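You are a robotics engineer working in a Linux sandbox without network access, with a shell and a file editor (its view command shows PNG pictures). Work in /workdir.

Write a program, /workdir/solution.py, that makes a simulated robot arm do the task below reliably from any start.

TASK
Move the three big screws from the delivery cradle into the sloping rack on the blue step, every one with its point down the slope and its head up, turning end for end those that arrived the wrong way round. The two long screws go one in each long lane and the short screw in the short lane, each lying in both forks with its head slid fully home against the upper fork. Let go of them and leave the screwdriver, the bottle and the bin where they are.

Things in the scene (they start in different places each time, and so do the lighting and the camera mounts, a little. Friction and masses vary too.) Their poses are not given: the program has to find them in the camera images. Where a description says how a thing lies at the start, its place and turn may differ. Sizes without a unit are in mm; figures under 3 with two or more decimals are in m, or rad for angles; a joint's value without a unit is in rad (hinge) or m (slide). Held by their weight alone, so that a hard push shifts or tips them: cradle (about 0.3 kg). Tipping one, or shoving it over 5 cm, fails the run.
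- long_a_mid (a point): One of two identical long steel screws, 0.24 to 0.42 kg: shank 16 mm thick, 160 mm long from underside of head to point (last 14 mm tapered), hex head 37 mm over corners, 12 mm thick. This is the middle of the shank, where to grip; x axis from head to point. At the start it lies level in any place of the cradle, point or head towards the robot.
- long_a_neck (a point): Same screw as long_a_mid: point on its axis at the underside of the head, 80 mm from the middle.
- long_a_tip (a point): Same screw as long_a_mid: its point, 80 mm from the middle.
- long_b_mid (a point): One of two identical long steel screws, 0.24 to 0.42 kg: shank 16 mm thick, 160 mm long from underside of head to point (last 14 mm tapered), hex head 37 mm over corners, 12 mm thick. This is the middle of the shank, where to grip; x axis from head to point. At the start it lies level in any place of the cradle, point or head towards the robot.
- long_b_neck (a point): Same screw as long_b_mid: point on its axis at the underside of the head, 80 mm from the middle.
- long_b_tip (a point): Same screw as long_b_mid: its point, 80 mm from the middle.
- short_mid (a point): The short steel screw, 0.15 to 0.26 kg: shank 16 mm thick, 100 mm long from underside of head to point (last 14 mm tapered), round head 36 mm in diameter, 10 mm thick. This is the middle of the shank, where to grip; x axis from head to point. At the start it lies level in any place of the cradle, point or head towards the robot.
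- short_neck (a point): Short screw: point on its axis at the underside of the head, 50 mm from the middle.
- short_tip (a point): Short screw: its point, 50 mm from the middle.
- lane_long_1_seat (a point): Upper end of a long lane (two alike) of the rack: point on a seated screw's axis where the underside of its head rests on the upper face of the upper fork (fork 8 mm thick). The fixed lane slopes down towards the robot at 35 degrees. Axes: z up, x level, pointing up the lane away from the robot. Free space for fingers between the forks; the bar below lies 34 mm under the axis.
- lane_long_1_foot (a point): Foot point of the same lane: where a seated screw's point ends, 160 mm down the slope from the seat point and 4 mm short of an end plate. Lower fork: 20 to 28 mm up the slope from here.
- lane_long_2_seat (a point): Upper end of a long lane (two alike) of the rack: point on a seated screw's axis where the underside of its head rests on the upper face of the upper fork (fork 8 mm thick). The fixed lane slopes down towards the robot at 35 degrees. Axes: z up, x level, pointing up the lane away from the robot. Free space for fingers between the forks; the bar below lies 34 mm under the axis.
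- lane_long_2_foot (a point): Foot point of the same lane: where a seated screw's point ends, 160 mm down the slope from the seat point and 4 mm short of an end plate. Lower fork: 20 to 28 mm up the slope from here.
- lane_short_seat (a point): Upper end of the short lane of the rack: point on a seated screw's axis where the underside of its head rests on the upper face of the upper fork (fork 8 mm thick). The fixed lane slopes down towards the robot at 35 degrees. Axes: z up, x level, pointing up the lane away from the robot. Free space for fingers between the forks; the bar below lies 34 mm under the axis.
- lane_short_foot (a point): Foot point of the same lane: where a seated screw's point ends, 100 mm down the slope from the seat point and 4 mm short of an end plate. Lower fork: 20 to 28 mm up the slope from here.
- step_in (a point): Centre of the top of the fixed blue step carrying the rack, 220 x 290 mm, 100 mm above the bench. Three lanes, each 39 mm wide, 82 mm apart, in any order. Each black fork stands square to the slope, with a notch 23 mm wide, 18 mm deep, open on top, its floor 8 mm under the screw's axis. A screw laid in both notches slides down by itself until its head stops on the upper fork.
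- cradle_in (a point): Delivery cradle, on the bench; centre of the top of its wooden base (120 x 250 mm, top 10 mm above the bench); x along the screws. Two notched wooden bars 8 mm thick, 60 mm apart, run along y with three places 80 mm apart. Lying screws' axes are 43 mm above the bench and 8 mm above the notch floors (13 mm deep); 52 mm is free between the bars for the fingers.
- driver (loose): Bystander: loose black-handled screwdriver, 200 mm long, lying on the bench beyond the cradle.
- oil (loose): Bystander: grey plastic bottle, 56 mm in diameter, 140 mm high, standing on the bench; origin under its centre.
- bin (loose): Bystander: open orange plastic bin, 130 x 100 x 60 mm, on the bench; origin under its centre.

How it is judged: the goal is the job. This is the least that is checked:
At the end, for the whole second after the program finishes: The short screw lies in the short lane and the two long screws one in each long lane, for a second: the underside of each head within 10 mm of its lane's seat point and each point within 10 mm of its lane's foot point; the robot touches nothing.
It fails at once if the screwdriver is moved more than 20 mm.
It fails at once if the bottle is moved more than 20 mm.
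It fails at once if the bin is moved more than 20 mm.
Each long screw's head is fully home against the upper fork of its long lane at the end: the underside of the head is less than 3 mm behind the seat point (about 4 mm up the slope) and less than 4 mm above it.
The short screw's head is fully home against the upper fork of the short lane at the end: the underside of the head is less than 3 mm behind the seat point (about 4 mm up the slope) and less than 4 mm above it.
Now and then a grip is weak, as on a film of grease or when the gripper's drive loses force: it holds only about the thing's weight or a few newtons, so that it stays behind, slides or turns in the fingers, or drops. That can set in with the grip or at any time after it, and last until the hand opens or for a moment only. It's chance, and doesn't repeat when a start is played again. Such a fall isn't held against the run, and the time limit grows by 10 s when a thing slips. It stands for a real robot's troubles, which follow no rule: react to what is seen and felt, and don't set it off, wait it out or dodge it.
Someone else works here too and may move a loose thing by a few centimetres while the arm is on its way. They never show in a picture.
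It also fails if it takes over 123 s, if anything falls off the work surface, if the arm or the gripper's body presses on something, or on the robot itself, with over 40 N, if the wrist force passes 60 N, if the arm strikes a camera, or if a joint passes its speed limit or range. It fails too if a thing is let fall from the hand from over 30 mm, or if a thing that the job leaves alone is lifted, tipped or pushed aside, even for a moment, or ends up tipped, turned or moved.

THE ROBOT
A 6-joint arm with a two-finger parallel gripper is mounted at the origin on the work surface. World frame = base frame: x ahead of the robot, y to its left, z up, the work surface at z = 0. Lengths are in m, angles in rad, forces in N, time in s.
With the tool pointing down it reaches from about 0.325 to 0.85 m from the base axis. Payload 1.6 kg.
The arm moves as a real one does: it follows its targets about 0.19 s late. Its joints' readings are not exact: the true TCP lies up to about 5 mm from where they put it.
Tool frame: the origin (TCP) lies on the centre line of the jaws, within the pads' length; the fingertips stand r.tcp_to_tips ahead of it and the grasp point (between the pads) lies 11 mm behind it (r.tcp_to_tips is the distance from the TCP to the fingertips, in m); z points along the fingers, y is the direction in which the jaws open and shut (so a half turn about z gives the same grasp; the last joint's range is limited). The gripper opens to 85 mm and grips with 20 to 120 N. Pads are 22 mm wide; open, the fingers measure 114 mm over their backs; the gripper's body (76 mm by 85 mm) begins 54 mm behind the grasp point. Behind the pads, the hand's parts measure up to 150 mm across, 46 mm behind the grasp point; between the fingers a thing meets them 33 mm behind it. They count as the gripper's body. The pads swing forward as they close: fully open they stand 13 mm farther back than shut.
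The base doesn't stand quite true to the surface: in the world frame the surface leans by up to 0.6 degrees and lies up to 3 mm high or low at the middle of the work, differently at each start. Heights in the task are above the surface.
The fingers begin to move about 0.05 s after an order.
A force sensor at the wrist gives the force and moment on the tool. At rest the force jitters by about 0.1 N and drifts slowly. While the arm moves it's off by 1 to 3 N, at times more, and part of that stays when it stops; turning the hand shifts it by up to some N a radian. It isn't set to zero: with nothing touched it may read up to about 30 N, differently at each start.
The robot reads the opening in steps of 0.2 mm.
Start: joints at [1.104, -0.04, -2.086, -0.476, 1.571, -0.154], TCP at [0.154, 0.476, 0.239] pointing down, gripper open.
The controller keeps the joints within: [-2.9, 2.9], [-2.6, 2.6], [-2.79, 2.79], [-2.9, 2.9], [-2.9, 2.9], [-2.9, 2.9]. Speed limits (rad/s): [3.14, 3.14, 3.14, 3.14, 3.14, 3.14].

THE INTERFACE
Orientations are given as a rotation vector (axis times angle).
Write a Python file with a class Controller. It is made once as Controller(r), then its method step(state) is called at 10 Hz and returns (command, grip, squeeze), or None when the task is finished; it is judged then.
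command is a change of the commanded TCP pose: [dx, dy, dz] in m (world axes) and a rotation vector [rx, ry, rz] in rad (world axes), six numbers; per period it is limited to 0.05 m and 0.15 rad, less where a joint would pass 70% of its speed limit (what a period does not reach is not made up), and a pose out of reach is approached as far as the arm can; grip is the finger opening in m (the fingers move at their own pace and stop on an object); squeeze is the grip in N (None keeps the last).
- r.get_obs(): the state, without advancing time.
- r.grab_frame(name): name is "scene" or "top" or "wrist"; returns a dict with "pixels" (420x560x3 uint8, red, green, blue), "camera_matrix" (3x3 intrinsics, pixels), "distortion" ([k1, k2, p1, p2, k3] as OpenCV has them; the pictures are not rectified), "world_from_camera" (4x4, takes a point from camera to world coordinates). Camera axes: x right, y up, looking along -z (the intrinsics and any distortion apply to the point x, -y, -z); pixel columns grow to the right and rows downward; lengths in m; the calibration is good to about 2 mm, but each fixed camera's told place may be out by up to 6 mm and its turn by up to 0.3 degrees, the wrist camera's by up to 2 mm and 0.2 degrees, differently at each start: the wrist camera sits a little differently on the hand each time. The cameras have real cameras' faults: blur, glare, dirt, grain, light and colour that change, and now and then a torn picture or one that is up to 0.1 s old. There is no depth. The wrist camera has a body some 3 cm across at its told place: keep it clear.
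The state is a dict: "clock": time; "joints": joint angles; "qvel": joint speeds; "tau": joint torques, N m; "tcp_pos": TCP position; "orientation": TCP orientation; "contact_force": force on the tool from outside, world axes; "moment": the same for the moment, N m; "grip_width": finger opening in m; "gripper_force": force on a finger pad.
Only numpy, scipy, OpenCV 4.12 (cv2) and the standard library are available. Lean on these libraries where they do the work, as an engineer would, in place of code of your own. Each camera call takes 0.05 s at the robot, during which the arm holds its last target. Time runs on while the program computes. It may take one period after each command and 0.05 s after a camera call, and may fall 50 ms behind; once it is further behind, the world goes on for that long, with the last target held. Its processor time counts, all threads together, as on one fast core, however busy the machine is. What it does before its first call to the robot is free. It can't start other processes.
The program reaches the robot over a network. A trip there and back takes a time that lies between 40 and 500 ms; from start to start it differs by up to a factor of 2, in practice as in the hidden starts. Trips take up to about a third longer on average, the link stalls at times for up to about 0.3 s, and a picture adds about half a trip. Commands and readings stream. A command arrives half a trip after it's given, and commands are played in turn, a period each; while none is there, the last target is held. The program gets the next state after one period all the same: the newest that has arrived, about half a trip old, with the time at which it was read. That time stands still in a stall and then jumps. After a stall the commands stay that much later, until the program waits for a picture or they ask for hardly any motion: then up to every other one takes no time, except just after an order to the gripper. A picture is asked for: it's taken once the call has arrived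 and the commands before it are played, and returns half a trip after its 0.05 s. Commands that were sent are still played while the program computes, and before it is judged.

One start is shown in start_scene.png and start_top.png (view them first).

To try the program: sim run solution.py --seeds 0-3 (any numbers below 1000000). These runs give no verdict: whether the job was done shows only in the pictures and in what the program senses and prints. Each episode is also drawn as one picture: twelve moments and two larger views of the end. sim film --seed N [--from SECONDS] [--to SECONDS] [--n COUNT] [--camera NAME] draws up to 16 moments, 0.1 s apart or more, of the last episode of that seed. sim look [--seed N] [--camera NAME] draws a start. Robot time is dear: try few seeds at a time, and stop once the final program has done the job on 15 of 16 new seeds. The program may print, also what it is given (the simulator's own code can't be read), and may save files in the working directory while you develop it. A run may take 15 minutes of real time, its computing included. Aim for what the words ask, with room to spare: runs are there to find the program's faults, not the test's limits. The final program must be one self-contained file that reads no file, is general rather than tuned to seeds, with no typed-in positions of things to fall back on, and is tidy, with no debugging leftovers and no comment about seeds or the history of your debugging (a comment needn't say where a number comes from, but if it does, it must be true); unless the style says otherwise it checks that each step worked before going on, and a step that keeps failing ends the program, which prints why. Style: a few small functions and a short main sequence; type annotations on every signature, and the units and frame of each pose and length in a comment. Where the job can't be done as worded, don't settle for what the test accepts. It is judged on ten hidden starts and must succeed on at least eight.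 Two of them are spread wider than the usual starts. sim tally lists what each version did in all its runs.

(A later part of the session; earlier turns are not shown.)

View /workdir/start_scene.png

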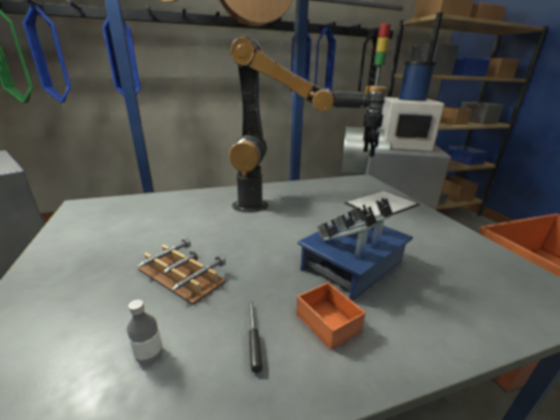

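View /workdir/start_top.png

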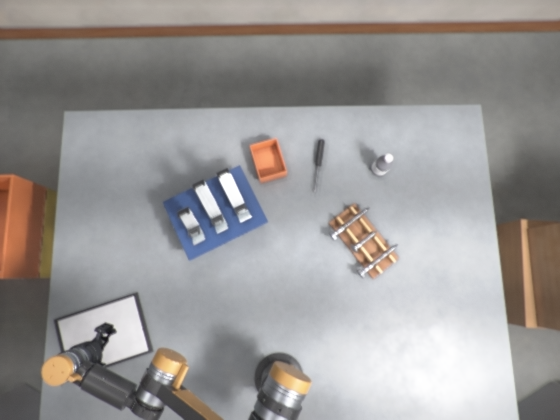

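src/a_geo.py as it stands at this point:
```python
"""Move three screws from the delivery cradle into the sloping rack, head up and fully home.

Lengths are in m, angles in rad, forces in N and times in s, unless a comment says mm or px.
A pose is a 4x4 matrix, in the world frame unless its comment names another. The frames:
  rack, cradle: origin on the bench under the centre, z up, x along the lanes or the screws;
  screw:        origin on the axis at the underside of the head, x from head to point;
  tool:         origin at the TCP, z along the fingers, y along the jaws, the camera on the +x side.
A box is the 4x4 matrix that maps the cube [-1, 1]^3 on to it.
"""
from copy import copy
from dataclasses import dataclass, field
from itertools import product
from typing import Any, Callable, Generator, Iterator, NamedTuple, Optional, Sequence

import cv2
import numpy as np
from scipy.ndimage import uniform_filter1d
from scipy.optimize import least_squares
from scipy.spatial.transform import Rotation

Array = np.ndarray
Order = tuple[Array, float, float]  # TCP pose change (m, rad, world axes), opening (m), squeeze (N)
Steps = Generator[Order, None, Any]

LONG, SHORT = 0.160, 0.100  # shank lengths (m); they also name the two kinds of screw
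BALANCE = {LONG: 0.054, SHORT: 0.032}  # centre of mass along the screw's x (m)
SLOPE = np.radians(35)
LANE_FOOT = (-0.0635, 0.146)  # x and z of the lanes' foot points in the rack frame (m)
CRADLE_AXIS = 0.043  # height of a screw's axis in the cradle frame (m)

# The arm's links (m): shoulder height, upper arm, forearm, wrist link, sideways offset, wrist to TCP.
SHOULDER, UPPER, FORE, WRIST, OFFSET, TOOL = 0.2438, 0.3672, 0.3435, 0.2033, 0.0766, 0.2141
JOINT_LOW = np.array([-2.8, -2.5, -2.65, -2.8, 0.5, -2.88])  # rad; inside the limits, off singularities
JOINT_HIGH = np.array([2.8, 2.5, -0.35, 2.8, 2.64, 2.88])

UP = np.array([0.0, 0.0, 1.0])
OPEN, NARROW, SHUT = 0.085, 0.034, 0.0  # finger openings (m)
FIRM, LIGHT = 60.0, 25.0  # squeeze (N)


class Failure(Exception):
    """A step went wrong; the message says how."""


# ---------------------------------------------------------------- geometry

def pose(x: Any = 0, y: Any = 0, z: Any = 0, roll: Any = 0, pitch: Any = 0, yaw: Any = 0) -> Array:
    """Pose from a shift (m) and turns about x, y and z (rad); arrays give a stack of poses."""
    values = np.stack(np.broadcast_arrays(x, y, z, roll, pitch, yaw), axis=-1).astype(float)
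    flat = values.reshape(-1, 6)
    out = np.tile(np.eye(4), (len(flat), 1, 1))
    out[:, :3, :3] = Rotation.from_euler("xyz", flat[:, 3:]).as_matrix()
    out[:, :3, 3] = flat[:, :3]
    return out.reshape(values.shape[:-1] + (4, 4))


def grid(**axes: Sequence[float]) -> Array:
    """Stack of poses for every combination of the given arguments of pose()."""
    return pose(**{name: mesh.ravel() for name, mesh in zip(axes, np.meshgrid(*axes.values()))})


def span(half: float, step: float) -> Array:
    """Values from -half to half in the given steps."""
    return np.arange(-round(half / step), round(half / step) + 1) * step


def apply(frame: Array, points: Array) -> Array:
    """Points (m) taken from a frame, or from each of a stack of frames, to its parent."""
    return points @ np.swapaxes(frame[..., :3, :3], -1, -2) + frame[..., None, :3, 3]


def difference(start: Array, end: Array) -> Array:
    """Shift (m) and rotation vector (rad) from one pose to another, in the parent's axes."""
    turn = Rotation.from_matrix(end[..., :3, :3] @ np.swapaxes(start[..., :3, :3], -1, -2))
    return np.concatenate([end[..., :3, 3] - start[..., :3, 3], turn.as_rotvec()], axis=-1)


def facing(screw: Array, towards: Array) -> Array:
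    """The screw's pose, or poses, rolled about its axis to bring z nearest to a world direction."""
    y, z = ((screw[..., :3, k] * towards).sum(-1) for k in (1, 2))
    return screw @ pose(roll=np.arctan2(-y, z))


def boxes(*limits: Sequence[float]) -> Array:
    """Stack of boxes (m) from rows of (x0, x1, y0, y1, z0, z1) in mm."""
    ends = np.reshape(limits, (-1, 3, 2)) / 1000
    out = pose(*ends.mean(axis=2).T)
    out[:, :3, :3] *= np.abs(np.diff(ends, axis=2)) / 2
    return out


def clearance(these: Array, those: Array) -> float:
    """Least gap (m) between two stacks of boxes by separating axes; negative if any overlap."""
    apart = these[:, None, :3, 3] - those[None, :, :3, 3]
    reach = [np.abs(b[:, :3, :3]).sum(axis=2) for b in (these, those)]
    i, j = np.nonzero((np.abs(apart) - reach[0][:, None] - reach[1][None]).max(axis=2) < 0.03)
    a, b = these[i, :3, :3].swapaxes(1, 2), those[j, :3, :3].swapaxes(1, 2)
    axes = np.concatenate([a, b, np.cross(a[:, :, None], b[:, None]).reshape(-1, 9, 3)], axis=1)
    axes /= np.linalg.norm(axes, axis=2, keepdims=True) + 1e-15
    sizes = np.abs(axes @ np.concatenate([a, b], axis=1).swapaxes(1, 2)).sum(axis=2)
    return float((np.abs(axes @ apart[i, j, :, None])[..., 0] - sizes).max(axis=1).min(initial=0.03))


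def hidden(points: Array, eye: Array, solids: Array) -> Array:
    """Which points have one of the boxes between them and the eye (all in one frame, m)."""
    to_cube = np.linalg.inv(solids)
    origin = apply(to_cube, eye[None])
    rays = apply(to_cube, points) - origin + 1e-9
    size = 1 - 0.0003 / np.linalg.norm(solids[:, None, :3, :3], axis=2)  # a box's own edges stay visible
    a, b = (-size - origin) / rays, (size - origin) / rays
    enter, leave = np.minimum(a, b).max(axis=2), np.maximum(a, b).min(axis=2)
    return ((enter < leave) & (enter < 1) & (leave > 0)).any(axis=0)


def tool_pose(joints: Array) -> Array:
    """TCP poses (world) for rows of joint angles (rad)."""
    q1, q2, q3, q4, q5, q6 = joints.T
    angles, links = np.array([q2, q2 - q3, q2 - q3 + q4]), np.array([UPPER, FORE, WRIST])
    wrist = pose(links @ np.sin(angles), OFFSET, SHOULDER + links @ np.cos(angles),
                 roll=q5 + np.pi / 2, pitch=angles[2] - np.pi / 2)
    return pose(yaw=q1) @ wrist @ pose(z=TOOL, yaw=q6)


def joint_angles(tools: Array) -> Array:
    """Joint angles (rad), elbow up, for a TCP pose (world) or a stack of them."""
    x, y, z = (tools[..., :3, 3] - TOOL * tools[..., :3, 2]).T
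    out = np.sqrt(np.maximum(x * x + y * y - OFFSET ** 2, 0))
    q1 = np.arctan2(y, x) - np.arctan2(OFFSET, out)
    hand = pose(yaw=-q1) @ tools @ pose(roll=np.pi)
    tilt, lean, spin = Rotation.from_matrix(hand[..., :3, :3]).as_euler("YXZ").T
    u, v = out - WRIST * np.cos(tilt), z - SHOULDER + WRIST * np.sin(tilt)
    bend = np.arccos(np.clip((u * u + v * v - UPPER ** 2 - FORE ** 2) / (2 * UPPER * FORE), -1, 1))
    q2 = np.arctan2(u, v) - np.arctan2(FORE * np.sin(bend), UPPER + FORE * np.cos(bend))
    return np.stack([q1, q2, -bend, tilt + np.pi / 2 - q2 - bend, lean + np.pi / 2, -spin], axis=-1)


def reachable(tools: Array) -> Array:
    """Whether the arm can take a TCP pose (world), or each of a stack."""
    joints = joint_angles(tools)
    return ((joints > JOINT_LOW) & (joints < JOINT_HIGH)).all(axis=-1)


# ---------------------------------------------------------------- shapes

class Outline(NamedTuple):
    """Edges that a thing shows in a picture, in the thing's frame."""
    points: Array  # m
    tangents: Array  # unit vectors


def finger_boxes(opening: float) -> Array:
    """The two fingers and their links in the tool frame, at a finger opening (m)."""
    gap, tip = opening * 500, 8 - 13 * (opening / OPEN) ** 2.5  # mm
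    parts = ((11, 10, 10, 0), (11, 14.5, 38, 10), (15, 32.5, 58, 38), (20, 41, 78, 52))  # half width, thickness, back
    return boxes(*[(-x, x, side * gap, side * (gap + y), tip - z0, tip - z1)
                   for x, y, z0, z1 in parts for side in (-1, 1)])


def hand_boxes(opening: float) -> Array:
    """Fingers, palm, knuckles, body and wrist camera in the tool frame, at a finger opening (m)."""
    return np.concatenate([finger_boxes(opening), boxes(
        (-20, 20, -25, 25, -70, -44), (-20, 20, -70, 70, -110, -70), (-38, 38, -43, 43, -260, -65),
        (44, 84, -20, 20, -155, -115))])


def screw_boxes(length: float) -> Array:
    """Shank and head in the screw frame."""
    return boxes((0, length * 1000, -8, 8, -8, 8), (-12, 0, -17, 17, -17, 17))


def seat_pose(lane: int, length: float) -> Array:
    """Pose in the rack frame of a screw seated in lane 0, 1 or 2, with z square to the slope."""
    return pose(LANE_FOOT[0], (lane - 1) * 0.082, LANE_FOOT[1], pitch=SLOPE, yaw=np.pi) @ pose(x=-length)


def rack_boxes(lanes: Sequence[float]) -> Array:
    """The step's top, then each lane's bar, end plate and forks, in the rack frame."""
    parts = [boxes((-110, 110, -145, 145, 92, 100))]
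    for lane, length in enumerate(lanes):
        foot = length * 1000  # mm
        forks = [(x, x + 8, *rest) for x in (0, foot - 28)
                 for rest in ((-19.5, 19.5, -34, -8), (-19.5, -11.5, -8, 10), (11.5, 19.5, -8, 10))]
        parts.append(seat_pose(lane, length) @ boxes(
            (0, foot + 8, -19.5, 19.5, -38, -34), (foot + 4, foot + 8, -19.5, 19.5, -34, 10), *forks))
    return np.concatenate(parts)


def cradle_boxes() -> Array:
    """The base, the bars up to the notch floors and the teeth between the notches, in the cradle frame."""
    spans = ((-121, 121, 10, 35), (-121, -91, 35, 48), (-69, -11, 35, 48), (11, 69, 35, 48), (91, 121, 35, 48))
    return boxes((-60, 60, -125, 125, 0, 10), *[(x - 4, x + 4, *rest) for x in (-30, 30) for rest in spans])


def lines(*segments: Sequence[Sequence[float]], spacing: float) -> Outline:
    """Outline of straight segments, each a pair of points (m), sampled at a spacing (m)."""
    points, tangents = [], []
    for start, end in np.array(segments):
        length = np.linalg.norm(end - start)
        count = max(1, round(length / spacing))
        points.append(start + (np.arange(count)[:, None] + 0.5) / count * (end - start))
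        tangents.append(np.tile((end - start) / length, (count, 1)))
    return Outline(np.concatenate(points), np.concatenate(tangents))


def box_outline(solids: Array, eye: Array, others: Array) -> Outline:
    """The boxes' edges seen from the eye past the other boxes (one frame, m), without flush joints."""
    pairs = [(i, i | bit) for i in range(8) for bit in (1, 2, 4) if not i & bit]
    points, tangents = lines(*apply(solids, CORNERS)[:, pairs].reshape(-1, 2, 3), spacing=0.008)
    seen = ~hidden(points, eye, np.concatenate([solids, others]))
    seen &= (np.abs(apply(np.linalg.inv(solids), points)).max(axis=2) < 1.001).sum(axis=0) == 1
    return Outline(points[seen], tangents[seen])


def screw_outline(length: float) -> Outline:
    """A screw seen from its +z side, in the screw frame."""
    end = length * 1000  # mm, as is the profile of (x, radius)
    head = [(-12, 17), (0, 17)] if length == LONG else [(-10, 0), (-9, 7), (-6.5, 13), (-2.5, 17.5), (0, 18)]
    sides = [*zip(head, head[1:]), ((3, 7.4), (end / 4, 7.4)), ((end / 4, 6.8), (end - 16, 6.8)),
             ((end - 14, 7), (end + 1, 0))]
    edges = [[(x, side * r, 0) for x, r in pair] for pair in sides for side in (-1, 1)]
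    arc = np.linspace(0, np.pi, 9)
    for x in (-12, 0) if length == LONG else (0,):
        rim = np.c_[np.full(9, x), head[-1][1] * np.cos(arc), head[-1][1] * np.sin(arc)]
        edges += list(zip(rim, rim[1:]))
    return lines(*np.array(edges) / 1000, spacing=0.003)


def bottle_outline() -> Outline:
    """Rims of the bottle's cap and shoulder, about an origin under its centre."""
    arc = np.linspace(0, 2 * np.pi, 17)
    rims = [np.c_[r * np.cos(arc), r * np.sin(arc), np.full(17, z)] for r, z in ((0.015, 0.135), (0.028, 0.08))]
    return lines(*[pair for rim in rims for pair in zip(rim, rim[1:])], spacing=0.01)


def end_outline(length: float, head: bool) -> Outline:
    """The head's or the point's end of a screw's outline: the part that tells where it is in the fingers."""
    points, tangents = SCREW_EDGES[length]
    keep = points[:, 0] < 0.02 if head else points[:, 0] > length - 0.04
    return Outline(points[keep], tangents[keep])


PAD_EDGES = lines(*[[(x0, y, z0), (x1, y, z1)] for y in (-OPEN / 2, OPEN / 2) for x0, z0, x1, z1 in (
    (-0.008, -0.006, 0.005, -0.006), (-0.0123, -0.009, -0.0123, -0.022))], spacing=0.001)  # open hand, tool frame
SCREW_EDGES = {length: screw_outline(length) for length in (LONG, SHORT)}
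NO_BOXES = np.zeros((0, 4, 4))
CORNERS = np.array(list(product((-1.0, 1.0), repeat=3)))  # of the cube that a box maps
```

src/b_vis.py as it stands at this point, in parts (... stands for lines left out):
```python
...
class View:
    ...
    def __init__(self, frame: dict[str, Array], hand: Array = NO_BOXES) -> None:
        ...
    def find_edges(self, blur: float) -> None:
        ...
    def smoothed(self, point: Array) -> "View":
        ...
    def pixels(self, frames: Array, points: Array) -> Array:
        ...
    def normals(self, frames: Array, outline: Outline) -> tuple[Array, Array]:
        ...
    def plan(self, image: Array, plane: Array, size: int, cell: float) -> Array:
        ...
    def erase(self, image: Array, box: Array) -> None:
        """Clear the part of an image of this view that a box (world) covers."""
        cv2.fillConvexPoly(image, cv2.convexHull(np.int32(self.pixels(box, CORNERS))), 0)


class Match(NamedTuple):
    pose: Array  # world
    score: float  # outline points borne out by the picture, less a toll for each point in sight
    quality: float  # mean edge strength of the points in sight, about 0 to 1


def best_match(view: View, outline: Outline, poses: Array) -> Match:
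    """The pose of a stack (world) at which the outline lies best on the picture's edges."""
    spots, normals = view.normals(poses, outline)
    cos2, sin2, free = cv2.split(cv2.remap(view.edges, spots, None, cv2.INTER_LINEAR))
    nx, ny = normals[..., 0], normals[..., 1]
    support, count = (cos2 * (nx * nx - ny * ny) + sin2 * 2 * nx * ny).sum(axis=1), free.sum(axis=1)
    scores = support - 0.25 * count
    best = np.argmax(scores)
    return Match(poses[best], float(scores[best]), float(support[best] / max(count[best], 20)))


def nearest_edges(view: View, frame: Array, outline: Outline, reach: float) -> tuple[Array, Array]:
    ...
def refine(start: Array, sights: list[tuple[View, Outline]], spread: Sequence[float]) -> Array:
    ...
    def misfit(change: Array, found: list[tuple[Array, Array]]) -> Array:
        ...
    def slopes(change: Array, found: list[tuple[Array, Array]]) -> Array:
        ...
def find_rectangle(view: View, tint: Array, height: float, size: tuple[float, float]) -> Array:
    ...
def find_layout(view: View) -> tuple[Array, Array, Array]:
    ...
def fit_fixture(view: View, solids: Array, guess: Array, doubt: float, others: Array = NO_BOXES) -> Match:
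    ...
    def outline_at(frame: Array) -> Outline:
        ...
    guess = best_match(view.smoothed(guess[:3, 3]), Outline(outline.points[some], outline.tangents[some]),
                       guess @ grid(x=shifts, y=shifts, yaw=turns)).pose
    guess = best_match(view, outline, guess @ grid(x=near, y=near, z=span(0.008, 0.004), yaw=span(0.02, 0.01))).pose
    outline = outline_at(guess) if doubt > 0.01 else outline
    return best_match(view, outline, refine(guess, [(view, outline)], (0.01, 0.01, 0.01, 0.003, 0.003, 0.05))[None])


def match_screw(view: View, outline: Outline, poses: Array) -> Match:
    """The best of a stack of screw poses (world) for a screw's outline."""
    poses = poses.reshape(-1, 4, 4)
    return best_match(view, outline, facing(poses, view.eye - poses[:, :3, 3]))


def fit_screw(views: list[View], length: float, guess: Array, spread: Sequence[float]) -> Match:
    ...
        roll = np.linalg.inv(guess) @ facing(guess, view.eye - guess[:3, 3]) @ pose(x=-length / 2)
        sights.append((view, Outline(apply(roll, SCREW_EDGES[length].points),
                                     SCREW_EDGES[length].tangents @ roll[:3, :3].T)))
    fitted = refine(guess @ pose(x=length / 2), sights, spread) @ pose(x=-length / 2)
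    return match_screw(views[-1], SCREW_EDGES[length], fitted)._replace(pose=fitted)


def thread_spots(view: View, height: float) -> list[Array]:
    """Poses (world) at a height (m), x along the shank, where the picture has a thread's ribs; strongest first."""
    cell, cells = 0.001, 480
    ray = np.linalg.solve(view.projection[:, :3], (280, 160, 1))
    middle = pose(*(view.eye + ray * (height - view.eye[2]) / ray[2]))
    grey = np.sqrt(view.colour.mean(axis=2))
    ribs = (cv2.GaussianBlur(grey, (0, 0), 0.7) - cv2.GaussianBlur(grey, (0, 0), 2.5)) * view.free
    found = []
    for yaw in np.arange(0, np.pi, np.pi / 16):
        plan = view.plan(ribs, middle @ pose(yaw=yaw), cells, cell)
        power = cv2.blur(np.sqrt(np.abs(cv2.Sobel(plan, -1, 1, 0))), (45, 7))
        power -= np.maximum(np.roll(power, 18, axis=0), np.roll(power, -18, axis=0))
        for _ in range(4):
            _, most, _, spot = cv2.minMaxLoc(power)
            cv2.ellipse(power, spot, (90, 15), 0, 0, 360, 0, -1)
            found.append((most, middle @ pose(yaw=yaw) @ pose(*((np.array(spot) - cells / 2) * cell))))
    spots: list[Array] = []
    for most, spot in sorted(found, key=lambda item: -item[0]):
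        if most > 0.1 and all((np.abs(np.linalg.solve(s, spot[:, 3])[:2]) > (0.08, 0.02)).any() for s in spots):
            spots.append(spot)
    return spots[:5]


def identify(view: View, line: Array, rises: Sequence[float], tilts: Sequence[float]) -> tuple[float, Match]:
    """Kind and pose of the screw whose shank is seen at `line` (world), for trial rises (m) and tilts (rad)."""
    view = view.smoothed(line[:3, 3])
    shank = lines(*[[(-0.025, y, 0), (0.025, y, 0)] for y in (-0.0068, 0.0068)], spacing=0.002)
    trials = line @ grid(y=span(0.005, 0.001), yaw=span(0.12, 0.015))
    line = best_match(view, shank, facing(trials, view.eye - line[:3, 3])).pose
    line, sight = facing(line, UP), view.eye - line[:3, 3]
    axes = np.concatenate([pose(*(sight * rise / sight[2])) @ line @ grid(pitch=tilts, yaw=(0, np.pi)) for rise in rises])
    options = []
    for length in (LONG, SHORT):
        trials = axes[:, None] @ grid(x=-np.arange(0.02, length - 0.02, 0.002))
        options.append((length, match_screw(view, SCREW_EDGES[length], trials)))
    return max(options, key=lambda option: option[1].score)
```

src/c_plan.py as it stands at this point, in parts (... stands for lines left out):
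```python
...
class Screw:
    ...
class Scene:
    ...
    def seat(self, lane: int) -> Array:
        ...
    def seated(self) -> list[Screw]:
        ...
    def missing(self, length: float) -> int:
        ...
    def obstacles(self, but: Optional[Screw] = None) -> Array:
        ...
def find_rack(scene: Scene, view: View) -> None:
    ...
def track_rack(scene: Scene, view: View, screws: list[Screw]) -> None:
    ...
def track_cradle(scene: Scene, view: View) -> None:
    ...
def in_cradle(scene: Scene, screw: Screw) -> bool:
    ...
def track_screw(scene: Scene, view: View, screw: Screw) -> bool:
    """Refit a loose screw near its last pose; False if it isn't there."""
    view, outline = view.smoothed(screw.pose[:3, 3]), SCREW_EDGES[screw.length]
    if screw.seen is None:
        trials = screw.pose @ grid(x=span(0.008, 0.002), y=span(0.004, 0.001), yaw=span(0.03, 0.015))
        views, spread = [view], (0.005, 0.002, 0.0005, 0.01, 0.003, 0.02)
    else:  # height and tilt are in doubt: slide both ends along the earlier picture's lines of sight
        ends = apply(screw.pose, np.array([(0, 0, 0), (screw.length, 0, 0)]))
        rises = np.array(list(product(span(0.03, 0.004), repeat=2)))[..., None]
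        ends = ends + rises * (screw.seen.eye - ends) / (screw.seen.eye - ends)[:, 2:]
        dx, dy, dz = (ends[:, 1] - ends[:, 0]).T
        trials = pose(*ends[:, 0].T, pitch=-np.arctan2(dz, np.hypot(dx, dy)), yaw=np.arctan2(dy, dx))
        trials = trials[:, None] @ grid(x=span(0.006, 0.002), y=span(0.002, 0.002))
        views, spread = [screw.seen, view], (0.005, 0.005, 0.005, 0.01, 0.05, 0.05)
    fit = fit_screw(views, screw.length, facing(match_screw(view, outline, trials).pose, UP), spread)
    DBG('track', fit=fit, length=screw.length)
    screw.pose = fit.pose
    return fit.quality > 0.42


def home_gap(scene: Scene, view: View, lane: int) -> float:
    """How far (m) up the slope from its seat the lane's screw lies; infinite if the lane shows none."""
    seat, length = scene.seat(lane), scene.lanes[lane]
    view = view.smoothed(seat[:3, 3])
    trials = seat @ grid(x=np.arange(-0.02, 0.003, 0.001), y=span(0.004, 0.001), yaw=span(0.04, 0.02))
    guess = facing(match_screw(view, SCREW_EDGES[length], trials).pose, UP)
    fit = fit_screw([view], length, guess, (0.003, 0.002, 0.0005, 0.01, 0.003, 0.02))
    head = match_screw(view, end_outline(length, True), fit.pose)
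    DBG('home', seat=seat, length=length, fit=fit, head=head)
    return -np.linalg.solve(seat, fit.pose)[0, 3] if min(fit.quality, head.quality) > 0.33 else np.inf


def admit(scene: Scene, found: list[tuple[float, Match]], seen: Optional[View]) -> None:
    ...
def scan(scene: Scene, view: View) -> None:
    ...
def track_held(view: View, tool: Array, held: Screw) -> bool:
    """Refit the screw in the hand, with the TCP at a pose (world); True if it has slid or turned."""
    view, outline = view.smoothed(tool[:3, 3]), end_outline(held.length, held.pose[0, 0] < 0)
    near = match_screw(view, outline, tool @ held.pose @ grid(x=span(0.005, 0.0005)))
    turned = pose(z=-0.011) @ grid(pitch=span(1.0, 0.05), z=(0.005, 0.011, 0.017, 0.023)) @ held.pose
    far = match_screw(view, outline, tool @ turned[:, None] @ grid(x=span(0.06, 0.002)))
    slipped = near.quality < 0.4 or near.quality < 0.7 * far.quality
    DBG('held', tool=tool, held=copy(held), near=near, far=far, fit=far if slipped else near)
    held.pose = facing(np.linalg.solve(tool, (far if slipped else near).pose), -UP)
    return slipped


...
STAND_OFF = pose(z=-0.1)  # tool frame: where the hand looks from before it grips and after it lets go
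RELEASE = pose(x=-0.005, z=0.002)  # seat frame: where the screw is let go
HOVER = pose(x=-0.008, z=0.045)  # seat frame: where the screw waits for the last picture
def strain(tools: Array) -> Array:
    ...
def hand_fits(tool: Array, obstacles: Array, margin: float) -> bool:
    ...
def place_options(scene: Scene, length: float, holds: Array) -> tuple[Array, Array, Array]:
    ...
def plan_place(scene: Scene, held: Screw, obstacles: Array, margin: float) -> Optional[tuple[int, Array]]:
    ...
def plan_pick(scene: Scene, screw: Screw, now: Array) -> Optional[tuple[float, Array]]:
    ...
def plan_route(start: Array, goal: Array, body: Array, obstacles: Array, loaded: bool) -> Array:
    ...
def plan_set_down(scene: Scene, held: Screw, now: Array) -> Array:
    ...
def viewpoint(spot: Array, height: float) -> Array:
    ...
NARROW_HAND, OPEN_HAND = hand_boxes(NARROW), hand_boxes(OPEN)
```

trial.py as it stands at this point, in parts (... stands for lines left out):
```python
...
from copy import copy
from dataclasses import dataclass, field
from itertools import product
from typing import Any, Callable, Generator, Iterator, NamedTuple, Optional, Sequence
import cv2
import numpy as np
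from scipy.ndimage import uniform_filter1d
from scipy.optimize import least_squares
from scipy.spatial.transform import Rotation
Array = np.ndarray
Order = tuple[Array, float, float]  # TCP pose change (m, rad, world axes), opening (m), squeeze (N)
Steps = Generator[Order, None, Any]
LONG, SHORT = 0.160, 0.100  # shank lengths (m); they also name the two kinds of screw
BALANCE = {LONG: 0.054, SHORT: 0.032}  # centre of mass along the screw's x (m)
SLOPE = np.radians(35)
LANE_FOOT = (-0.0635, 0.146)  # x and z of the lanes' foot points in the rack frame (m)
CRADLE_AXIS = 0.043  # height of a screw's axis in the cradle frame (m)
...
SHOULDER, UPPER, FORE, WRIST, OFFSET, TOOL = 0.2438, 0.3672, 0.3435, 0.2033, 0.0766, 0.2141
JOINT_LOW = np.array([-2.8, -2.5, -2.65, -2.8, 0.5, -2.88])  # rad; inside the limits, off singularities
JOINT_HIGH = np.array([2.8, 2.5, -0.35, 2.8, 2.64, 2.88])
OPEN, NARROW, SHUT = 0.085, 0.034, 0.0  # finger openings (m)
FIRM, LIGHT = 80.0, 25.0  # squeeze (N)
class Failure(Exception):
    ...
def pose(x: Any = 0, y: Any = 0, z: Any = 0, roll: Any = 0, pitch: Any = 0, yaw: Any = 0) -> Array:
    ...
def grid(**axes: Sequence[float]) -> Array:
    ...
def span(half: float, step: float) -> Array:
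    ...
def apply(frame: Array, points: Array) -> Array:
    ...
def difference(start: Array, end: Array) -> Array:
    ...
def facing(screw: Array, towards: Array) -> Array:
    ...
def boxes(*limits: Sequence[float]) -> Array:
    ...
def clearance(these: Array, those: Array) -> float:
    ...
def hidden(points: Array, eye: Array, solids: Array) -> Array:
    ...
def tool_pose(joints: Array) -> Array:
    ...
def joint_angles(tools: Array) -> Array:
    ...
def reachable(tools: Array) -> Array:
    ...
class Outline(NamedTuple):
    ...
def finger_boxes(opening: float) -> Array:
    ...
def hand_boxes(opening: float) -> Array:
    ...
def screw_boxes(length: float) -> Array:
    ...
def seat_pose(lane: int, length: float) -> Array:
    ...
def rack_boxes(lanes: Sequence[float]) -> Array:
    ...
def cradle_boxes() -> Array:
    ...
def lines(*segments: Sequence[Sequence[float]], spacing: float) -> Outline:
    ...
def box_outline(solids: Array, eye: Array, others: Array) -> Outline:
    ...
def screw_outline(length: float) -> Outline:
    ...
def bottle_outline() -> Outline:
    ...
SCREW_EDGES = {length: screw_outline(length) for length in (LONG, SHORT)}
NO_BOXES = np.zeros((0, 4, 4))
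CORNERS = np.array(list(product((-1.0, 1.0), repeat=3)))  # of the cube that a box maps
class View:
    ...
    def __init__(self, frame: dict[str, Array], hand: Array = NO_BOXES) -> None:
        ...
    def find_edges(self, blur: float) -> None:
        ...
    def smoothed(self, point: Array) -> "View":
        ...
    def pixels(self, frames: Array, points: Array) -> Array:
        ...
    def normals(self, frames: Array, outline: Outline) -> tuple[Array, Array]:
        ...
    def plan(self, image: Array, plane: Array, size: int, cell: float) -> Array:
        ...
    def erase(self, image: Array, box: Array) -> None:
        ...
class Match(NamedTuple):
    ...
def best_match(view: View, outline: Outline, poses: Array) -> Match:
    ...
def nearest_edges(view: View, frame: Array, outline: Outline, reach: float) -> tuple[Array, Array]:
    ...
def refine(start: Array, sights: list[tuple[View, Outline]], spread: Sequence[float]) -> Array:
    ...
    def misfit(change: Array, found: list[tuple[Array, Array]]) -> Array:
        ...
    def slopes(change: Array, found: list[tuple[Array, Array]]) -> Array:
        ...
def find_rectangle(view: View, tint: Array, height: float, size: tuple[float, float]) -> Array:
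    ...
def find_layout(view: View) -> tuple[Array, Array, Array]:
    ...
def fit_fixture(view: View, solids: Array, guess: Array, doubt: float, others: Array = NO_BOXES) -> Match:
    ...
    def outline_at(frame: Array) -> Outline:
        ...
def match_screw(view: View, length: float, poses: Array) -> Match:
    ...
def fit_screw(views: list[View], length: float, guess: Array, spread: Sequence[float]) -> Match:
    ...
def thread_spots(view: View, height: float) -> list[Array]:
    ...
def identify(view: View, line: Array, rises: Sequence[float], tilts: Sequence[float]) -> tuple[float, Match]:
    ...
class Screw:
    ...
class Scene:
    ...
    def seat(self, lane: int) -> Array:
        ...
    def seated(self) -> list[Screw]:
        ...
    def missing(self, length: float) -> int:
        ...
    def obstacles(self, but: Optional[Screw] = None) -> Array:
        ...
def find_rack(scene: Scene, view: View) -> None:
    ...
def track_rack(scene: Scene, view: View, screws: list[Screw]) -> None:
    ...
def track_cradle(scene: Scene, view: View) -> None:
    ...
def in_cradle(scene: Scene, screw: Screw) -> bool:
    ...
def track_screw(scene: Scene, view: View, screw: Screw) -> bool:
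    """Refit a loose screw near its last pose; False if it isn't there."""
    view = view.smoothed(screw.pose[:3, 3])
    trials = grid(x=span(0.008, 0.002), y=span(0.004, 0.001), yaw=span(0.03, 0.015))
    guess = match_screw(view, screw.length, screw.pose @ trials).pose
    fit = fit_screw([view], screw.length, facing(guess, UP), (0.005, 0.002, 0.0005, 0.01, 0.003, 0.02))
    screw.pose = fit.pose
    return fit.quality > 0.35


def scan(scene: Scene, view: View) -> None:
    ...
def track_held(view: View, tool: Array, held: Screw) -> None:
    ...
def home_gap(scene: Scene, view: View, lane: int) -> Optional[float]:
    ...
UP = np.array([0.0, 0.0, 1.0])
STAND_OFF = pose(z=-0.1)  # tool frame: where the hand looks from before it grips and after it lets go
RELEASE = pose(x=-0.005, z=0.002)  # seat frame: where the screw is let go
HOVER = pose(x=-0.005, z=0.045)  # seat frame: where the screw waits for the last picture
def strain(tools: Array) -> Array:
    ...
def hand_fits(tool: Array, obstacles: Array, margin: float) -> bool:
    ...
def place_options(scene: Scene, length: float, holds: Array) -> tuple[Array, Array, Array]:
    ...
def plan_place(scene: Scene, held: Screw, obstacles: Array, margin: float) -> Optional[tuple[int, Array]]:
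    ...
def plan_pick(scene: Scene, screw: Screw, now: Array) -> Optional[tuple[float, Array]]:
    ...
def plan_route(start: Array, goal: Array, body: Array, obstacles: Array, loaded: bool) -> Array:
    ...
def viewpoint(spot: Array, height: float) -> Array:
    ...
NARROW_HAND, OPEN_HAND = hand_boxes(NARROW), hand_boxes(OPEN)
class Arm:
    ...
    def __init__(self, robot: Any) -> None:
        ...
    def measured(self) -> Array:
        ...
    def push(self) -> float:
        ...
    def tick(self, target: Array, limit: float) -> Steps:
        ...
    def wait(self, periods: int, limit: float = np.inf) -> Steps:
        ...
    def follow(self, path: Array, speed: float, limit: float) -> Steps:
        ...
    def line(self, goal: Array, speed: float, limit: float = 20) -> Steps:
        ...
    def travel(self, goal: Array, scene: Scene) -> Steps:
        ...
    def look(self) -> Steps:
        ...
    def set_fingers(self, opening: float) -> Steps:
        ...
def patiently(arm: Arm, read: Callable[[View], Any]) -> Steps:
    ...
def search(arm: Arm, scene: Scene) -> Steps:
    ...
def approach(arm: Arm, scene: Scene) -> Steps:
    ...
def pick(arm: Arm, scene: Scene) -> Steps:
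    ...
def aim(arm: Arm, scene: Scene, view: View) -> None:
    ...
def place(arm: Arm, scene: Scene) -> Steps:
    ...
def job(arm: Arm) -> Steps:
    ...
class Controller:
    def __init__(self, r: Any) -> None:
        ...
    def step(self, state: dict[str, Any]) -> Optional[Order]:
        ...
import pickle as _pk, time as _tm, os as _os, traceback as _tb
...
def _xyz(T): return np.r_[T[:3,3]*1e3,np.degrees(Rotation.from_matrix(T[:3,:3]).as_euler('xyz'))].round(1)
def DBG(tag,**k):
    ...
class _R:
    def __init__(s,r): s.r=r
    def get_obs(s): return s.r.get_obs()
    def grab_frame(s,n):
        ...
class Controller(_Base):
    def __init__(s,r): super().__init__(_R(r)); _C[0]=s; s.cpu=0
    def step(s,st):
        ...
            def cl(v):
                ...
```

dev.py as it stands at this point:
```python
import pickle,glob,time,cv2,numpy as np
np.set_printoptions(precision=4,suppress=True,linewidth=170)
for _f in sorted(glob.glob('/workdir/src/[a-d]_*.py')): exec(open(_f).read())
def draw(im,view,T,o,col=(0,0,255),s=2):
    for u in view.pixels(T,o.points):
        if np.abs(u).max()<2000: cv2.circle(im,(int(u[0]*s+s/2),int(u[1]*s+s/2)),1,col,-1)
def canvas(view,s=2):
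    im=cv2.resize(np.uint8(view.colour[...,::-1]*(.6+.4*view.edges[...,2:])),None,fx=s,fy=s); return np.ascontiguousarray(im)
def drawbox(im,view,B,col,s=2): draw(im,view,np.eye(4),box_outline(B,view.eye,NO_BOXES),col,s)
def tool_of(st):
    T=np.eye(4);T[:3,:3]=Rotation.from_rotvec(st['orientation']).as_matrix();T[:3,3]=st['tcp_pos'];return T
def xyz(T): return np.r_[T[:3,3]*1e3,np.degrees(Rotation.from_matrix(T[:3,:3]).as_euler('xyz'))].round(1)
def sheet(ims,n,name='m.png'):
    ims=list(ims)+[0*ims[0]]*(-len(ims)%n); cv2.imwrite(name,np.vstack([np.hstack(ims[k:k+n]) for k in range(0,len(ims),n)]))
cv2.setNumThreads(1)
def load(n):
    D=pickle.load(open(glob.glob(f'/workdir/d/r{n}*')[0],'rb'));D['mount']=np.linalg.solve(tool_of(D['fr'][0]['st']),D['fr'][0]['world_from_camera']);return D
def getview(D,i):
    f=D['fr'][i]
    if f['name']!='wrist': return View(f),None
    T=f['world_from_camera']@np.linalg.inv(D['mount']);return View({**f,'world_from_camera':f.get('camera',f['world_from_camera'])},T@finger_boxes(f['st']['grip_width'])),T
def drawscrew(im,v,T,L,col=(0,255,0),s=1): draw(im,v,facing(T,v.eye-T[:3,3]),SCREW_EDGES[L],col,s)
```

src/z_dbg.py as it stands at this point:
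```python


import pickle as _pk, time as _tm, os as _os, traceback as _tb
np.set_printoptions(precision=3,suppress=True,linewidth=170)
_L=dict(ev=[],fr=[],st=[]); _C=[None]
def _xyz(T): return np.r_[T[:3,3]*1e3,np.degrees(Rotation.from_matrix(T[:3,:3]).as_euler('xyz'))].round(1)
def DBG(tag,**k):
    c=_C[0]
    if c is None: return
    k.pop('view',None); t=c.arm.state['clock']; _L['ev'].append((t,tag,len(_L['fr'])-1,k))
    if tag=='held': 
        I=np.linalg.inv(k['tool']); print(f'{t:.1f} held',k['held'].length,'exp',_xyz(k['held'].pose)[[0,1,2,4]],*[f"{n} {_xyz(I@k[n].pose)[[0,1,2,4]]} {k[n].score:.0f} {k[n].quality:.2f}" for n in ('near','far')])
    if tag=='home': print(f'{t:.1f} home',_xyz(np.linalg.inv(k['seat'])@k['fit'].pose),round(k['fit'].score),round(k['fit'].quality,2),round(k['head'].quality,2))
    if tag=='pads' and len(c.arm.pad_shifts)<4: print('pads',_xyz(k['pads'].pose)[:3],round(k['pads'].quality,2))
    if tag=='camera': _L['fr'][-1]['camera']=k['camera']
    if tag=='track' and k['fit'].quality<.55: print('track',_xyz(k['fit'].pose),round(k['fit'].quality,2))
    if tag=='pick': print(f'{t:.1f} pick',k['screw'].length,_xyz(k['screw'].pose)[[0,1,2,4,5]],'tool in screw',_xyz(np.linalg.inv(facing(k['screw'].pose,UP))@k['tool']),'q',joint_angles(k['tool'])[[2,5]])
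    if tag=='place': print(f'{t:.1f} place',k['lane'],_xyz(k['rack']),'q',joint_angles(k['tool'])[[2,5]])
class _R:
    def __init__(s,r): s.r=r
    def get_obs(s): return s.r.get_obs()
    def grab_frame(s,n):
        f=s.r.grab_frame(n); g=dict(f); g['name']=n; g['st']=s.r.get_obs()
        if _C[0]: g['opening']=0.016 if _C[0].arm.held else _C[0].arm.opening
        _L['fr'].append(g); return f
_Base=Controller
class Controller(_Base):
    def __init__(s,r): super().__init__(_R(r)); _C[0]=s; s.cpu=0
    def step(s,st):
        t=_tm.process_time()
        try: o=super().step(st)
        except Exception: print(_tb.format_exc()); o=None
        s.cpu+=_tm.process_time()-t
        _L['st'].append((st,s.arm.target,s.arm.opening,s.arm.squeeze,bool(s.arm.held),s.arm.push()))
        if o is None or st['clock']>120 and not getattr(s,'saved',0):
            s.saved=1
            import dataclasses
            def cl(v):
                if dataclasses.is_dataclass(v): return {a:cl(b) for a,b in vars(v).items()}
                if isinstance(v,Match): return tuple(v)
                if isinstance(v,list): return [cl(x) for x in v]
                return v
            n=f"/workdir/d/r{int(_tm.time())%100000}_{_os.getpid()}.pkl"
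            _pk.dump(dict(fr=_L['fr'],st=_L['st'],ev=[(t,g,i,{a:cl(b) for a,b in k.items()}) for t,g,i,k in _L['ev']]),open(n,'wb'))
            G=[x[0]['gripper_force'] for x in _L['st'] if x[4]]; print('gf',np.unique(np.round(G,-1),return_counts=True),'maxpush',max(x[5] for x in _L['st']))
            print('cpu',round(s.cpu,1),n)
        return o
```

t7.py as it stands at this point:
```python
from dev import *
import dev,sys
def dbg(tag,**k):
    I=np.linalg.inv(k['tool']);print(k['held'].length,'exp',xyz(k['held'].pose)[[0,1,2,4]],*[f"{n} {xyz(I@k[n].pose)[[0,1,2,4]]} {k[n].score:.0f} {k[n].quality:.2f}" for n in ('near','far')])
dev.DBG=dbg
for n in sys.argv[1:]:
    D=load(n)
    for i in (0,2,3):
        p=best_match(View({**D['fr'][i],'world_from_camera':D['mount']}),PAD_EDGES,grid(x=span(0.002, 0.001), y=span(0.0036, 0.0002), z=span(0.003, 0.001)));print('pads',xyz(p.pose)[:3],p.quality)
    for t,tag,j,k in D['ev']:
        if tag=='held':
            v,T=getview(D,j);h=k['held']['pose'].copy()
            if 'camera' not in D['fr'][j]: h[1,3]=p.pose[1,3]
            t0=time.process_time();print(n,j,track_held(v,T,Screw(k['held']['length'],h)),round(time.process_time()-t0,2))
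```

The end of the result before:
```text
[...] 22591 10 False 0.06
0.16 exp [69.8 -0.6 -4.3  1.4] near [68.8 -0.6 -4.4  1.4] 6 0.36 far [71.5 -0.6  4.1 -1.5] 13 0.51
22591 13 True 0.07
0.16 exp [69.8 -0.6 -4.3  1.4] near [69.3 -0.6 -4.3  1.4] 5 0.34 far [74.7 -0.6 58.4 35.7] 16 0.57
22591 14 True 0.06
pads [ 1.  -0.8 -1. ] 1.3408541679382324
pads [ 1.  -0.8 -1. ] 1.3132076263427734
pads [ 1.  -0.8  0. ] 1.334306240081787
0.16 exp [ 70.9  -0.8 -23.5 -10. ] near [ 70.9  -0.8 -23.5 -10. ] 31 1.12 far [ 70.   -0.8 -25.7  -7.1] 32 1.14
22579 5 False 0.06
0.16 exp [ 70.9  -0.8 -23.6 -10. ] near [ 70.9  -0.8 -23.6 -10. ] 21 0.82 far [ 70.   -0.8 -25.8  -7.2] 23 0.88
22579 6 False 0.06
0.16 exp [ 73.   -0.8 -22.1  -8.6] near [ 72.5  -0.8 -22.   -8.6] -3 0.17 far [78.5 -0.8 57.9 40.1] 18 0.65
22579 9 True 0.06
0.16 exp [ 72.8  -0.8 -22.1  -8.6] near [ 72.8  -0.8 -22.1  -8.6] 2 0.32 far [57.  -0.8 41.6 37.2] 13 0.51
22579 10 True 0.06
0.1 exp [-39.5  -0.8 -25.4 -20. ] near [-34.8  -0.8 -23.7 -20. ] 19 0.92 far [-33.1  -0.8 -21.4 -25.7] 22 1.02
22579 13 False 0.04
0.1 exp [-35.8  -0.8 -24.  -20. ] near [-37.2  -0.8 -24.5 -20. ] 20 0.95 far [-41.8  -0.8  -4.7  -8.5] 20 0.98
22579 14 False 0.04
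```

```bash
cd /workdir; python3 - <<'E'
s=open('src/a_geo.py').read()
a=s.index("def screw_outline");b=s.index("def bottle_outline")
s=s[:a]+'''def hex_head(sight: float, spin: float) -> list[Array]:
    """Visible edges (mm, screw frame) of the hex head, turned by spin (rad); sight as for screw_outline()."""
    angles = spin + np.pi / 3 * np.arange(7)
    under = np.c_[np.zeros(7), 18.5 * np.cos(angles), 18.5 * np.sin(angles)]
    top = under - (12, 0, 0)
    front = np.sin(angles[:6] + np.pi / 6) > 0.1
    edges = [np.stack([under[k], top[k]]) for k in range(6) if front[k] or front[k - 1]]
    edges += [top[k:k + 2] for k in range(6) if front[k] or sight > 0.1]
    return edges + [under[k:k + 2] for k in range(6) if front[k] or sight < -0.1 and abs(under[k:k + 2, 1].mean()) > 8]


def round_head(sight: float) -> list[Array]:
    """Visible edges (mm, screw frame) of the domed head; sight as for screw_outline()."""
    arc, limb = np.linspace(0, np.pi, 13), np.arctan(2 * np.tan(max(sight, 0)))
    rim = np.c_[0 * arc, 18 * np.cos(arc), 18 * np.sin(arc)]
    dome = np.c_[-1 - 9 * np.cos(limb) * np.sin(arc), 18 * np.cos(arc), -18 * np.sin(limb) * np.sin(arc)]
    curves = [rim, dome] + [rim[:5] * (1, 1, -1), rim[8:] * (1, 1, -1)] * (sight < -0.1)
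    return [curve[k:k + 2] for curve in curves for k in range(len(curve) - 1)]


@cache
def screw_outline(length: float, part: str, sight: float, spin: float) -> Outline:
    """The "whole" screw or its "head" or "point" end (screw frame), seen from +z leaning sight (rad) to the head."""
    end = length * 1000  # mm, as are the sides' (x, radius)
    sides = [((2 + 17 * abs(np.tan(max(sight, 0))) % 20, 7.4), (end / 4, 7.4)), ((end / 4, 6.8), (end - 16, 6.8)),
             ((end - 14, 7), (end + 1, 0))]
    edges = [np.array([(x, side * r, 0) for x, r in pair]) for pair in sides for side in (-1, 1)]
    edges += hex_head(sight, spin) if length == LONG else round_head(sight)
    points, tangents = lines(*np.array(edges) / 1000, spacing=0.003)
    keep = {"whole": points[:, 0] < 1, "head": points[:, 0] < 0.025, "point": points[:, 0] > length - 0.04}[part]
    return Outline(points[keep], tangents[keep])


'''+s[b:]
s=s.replace("2 + 17 * abs(np.tan(max(sight, 0))) % 20","2 + 17 * np.tan(np.clip(sight, 0, 0.8))")
a=s.index("def end_outline");b=s.index("PAD_EDGES")
s=s[:a]+s[b:]
s=s.replace("SCREW_EDGES = {length: screw_outline(length) for length in (LONG, SHORT)}\n","").replace("from itertools","from functools import cache\nfrom itertools")
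open('src/a_geo.py','w').write(s)

s=open('src/b_vis.py').read()
s=s.replace("about 0 to 1\n","about 0 to 1\n    outline: Outline\n").replace("max(count[best], 20)))","max(count[best], 20)), outline)")
a=s.index("def match_screw");b=s.index("def thread_spots")
s=s[:a]+'''def match_screw(view: View, length: float, poses: Array, part: str = "whole", spins: int = 6) -> Match:
    """The best of a stack of screw poses (world), trying a hex head at several spins."""
    poses = poses.reshape(-1, 4, 4)
    towards = view.eye - poses[:, :3, 3]
    sights = np.round(np.arcsin(-(poses[:, :3, 0] * towards).sum(axis=1) / np.linalg.norm(towards, axis=1)) * 5) / 5
    poses, spins = facing(poses, towards), spins if length == LONG else 1
    return max((best_match(view, screw_outline(length, part, float(sight), np.pi / 3 * k / spins), poses[sights == sight])
                for sight in np.unique(sights) for k in range(spins)), key=lambda match: match.score)


def fit_screw(views: list[View], length: float, guess: Array, spread: Sequence[float]) -> Match:
    """Refine a screw's pose (world) in some views, with spread as for refine(); rated in the last view."""
    middle, sights = facing(guess, UP) @ pose(x=length / 2), []
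    for view in views:
        match = match_screw(view, length, guess)
        to_middle = np.linalg.solve(middle, match.pose)
        sights.append((view, Outline(apply(to_middle, match.outline.points),
                                     match.outline.tangents @ to_middle[:3, :3].T)))
    fitted = refine(middle, sights, spread) @ pose(x=-length / 2)
    return match_screw(views[-1], length, fitted)._replace(pose=fitted)


'''+s[b:]
s=s.replace("options.append((length, match_screw(view, SCREW_EDGES[length], trials)))","rough = match_screw(view, length, trials, spins=2).pose\n        options.append((length, match_screw(view, length, rough @ grid(x=span(0.002, 0.001), y=span(0.001, 0.001), yaw=span(0.015, 0.015)))))")
open('src/b_vis.py','w').write(s)

s=open('src/c_plan.py').read()
s=s.replace("view, outline = view.smoothed(screw.pose[:3, 3]), SCREW_EDGES[screw.length]","view = view.smoothed(screw.pose[:3, 3])")
s=s.replace("facing(match_screw(view, outline, trials).pose, UP), spread)","match_screw(view, screw.length, trials, spins=3).pose, spread)")
s=s.replace("guess = facing(match_screw(view, SCREW_EDGES[length], trials).pose, UP)","guess = match_screw(view, length, trials, spins=3).pose")
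s=s.replace("match_screw(view, end_outline(length, True), fit.pose)",'match_screw(view, length, fit.pose, "head")')
s=s.replace("view, outline = view.smoothed(tool[:3, 3]), end_outline(held.length, held.pose[0, 0] < 0)",'view, part = view.smoothed(tool[:3, 3]), "head" if held.pose[0, 0] < 0 else "point"')
s=s.replace("match_screw(view, outline, tool @ held.pose @ grid(x=span(0.005, 0.0005)))","match_screw(view, held.length, tool @ held.pose @ grid(x=span(0.005, 0.0005), y=span(0.0014, 0.0007), z=span(0.004, 0.002)), part)")
s=s.replace("match_screw(view, outline, tool @ turned[:, None] @ grid(x=span(0.06, 0.002)))","match_screw(view, held.length, tool @ turned[:, None] @ grid(x=span(0.06, 0.002)), part, 4)")
open('src/c_plan.py','w').write(s)
s=open('dev.py').read()
s=s.replace("draw(im,v,facing(T,v.eye-T[:3,3]),SCREW_EDGES[L],col,s)","m=match_screw(v.smoothed(T[:3,3]),L,T);draw(im,v,m.pose,m.outline,col,s)");open('dev.py','w').write(s)
s=open('src/z_dbg.py').read().replace("return tuple(v)","return tuple(v)[:3]");open('src/z_dbg.py','w').write(s)
s=open('t7.py').read()
s=s.replace("dev.DBG=dbg","ims=[]\ndef dbg2(tag,**k):\n    dbg(tag,**k);im=canvas(v,1);draw(im,v,k['far'].pose,k['far'].outline,(0,0,255),1);draw(im,v,k['near'].pose,k['near'].outline,(0,255,0),1);ims.append(im[:330,110:450])\ndev.DBG=dbg2").replace(";print('pads',xyz(p.pose)[:3],p.quality)","")+"sheet(ims,6)\n"
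open('t7.py','w').write(s)
E
export OMP_NUM_THREADS=1 OPENBLAS_NUM_THREADS=1; python3 t7.py 22591 22579
```

View /workdir/m.png

```text
0.1 exp [ 41.3  -0.6 -18.3 -10. ] near [ 39.3   0.8 -17.9 -10. ] 44 1.20 far [ 39.3  -0.6 -17.9 -10. ] 35 1.02
22591 5 False 0.09
0.1 exp [ 39.2  -0.6 -17.9 -10. ] near [ 39.8   0.8 -20.1 -10. ] 32 0.94 far [26.8 -0.6 19.6 38.7] 26 0.64
22591 6 False 0.07
0.16 exp [ 31.5  -0.6 -16.6 -10. ] near [ 29.4  -1.3 -14.2 -10. ] 39 0.89 far [ 29.5  -0.6 -16.2 -10. ] 36 0.85
22591 9 False 0.26
0.16 exp [ 30.   -0.6 -16.3 -10. ] near [ 29.9  -0.6 -14.3 -10. ] 38 0.87 far [ 30.   -0.6 -16.3 -10. ] 36 0.85
22591 10 False 0.23
0.16 exp [69.8 -0.6 -4.3  1.4] near [69.7  0.8 -0.3  1.4] 31 0.70 far [ 59.1  -0.6 -16.5  -4.4] 23 0.56
22591 13 False 0.25
0.16 exp [69.8 -0.6 -4.3  1.4] near [68.9  0.8 -8.3  1.4] 20 0.54 far [70.  -0.6 -6.8  4.2] 18 0.51
22591 14 False 0.23
0.16 exp [ 70.9  -0.8 -23.5 -10. ] near [ 70.9  -1.5 -23.5 -10. ] 37 1.01 far [ 70.9  -0.8 -23.5 -10. ] 35 1.16
22579 5 False 0.24
0.16 exp [ 70.9  -0.8 -23.6 -10. ] near [ 70.9   0.6 -23.6 -10. ] 34 0.97 far [ 70.9  -0.8 -23.6 -10. ] 21 0.81
22579 6 False 0.24
0.16 exp [ 73.   -0.8 -22.1  -8.6] near [ 72.4   0.6 -26.   -8.6] 25 0.79 far [ 53.5  -0.8 -10.9  -0. ] 13 0.45
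22579 9 False 0.23
0.16 exp [ 72.8  -0.8 -22.1  -8.6] near [ 72.7   0.6 -26.1  -8.6] 23 0.75 far [67.  -0.8  6.8 20. ] 15 0.43
22579 10 False 0.23
0.1 exp [-39.5  -0.8 -25.4 -20. ] near [-37.5  -0.8 -20.4 -20. ] 19 0.93 far [-33.1  -0.8 -21.4 -25.7] 22 1.02
22579 13 False 0.06
0.1 exp [-35.8  -0.8 -24.  -20. ] near [-37.6  -0.8 -20.4 -20. ] 20 0.98 far [-41.8  -0.8  -4.7  -8.5] 20 0.98
22579 14 False 0.05
```

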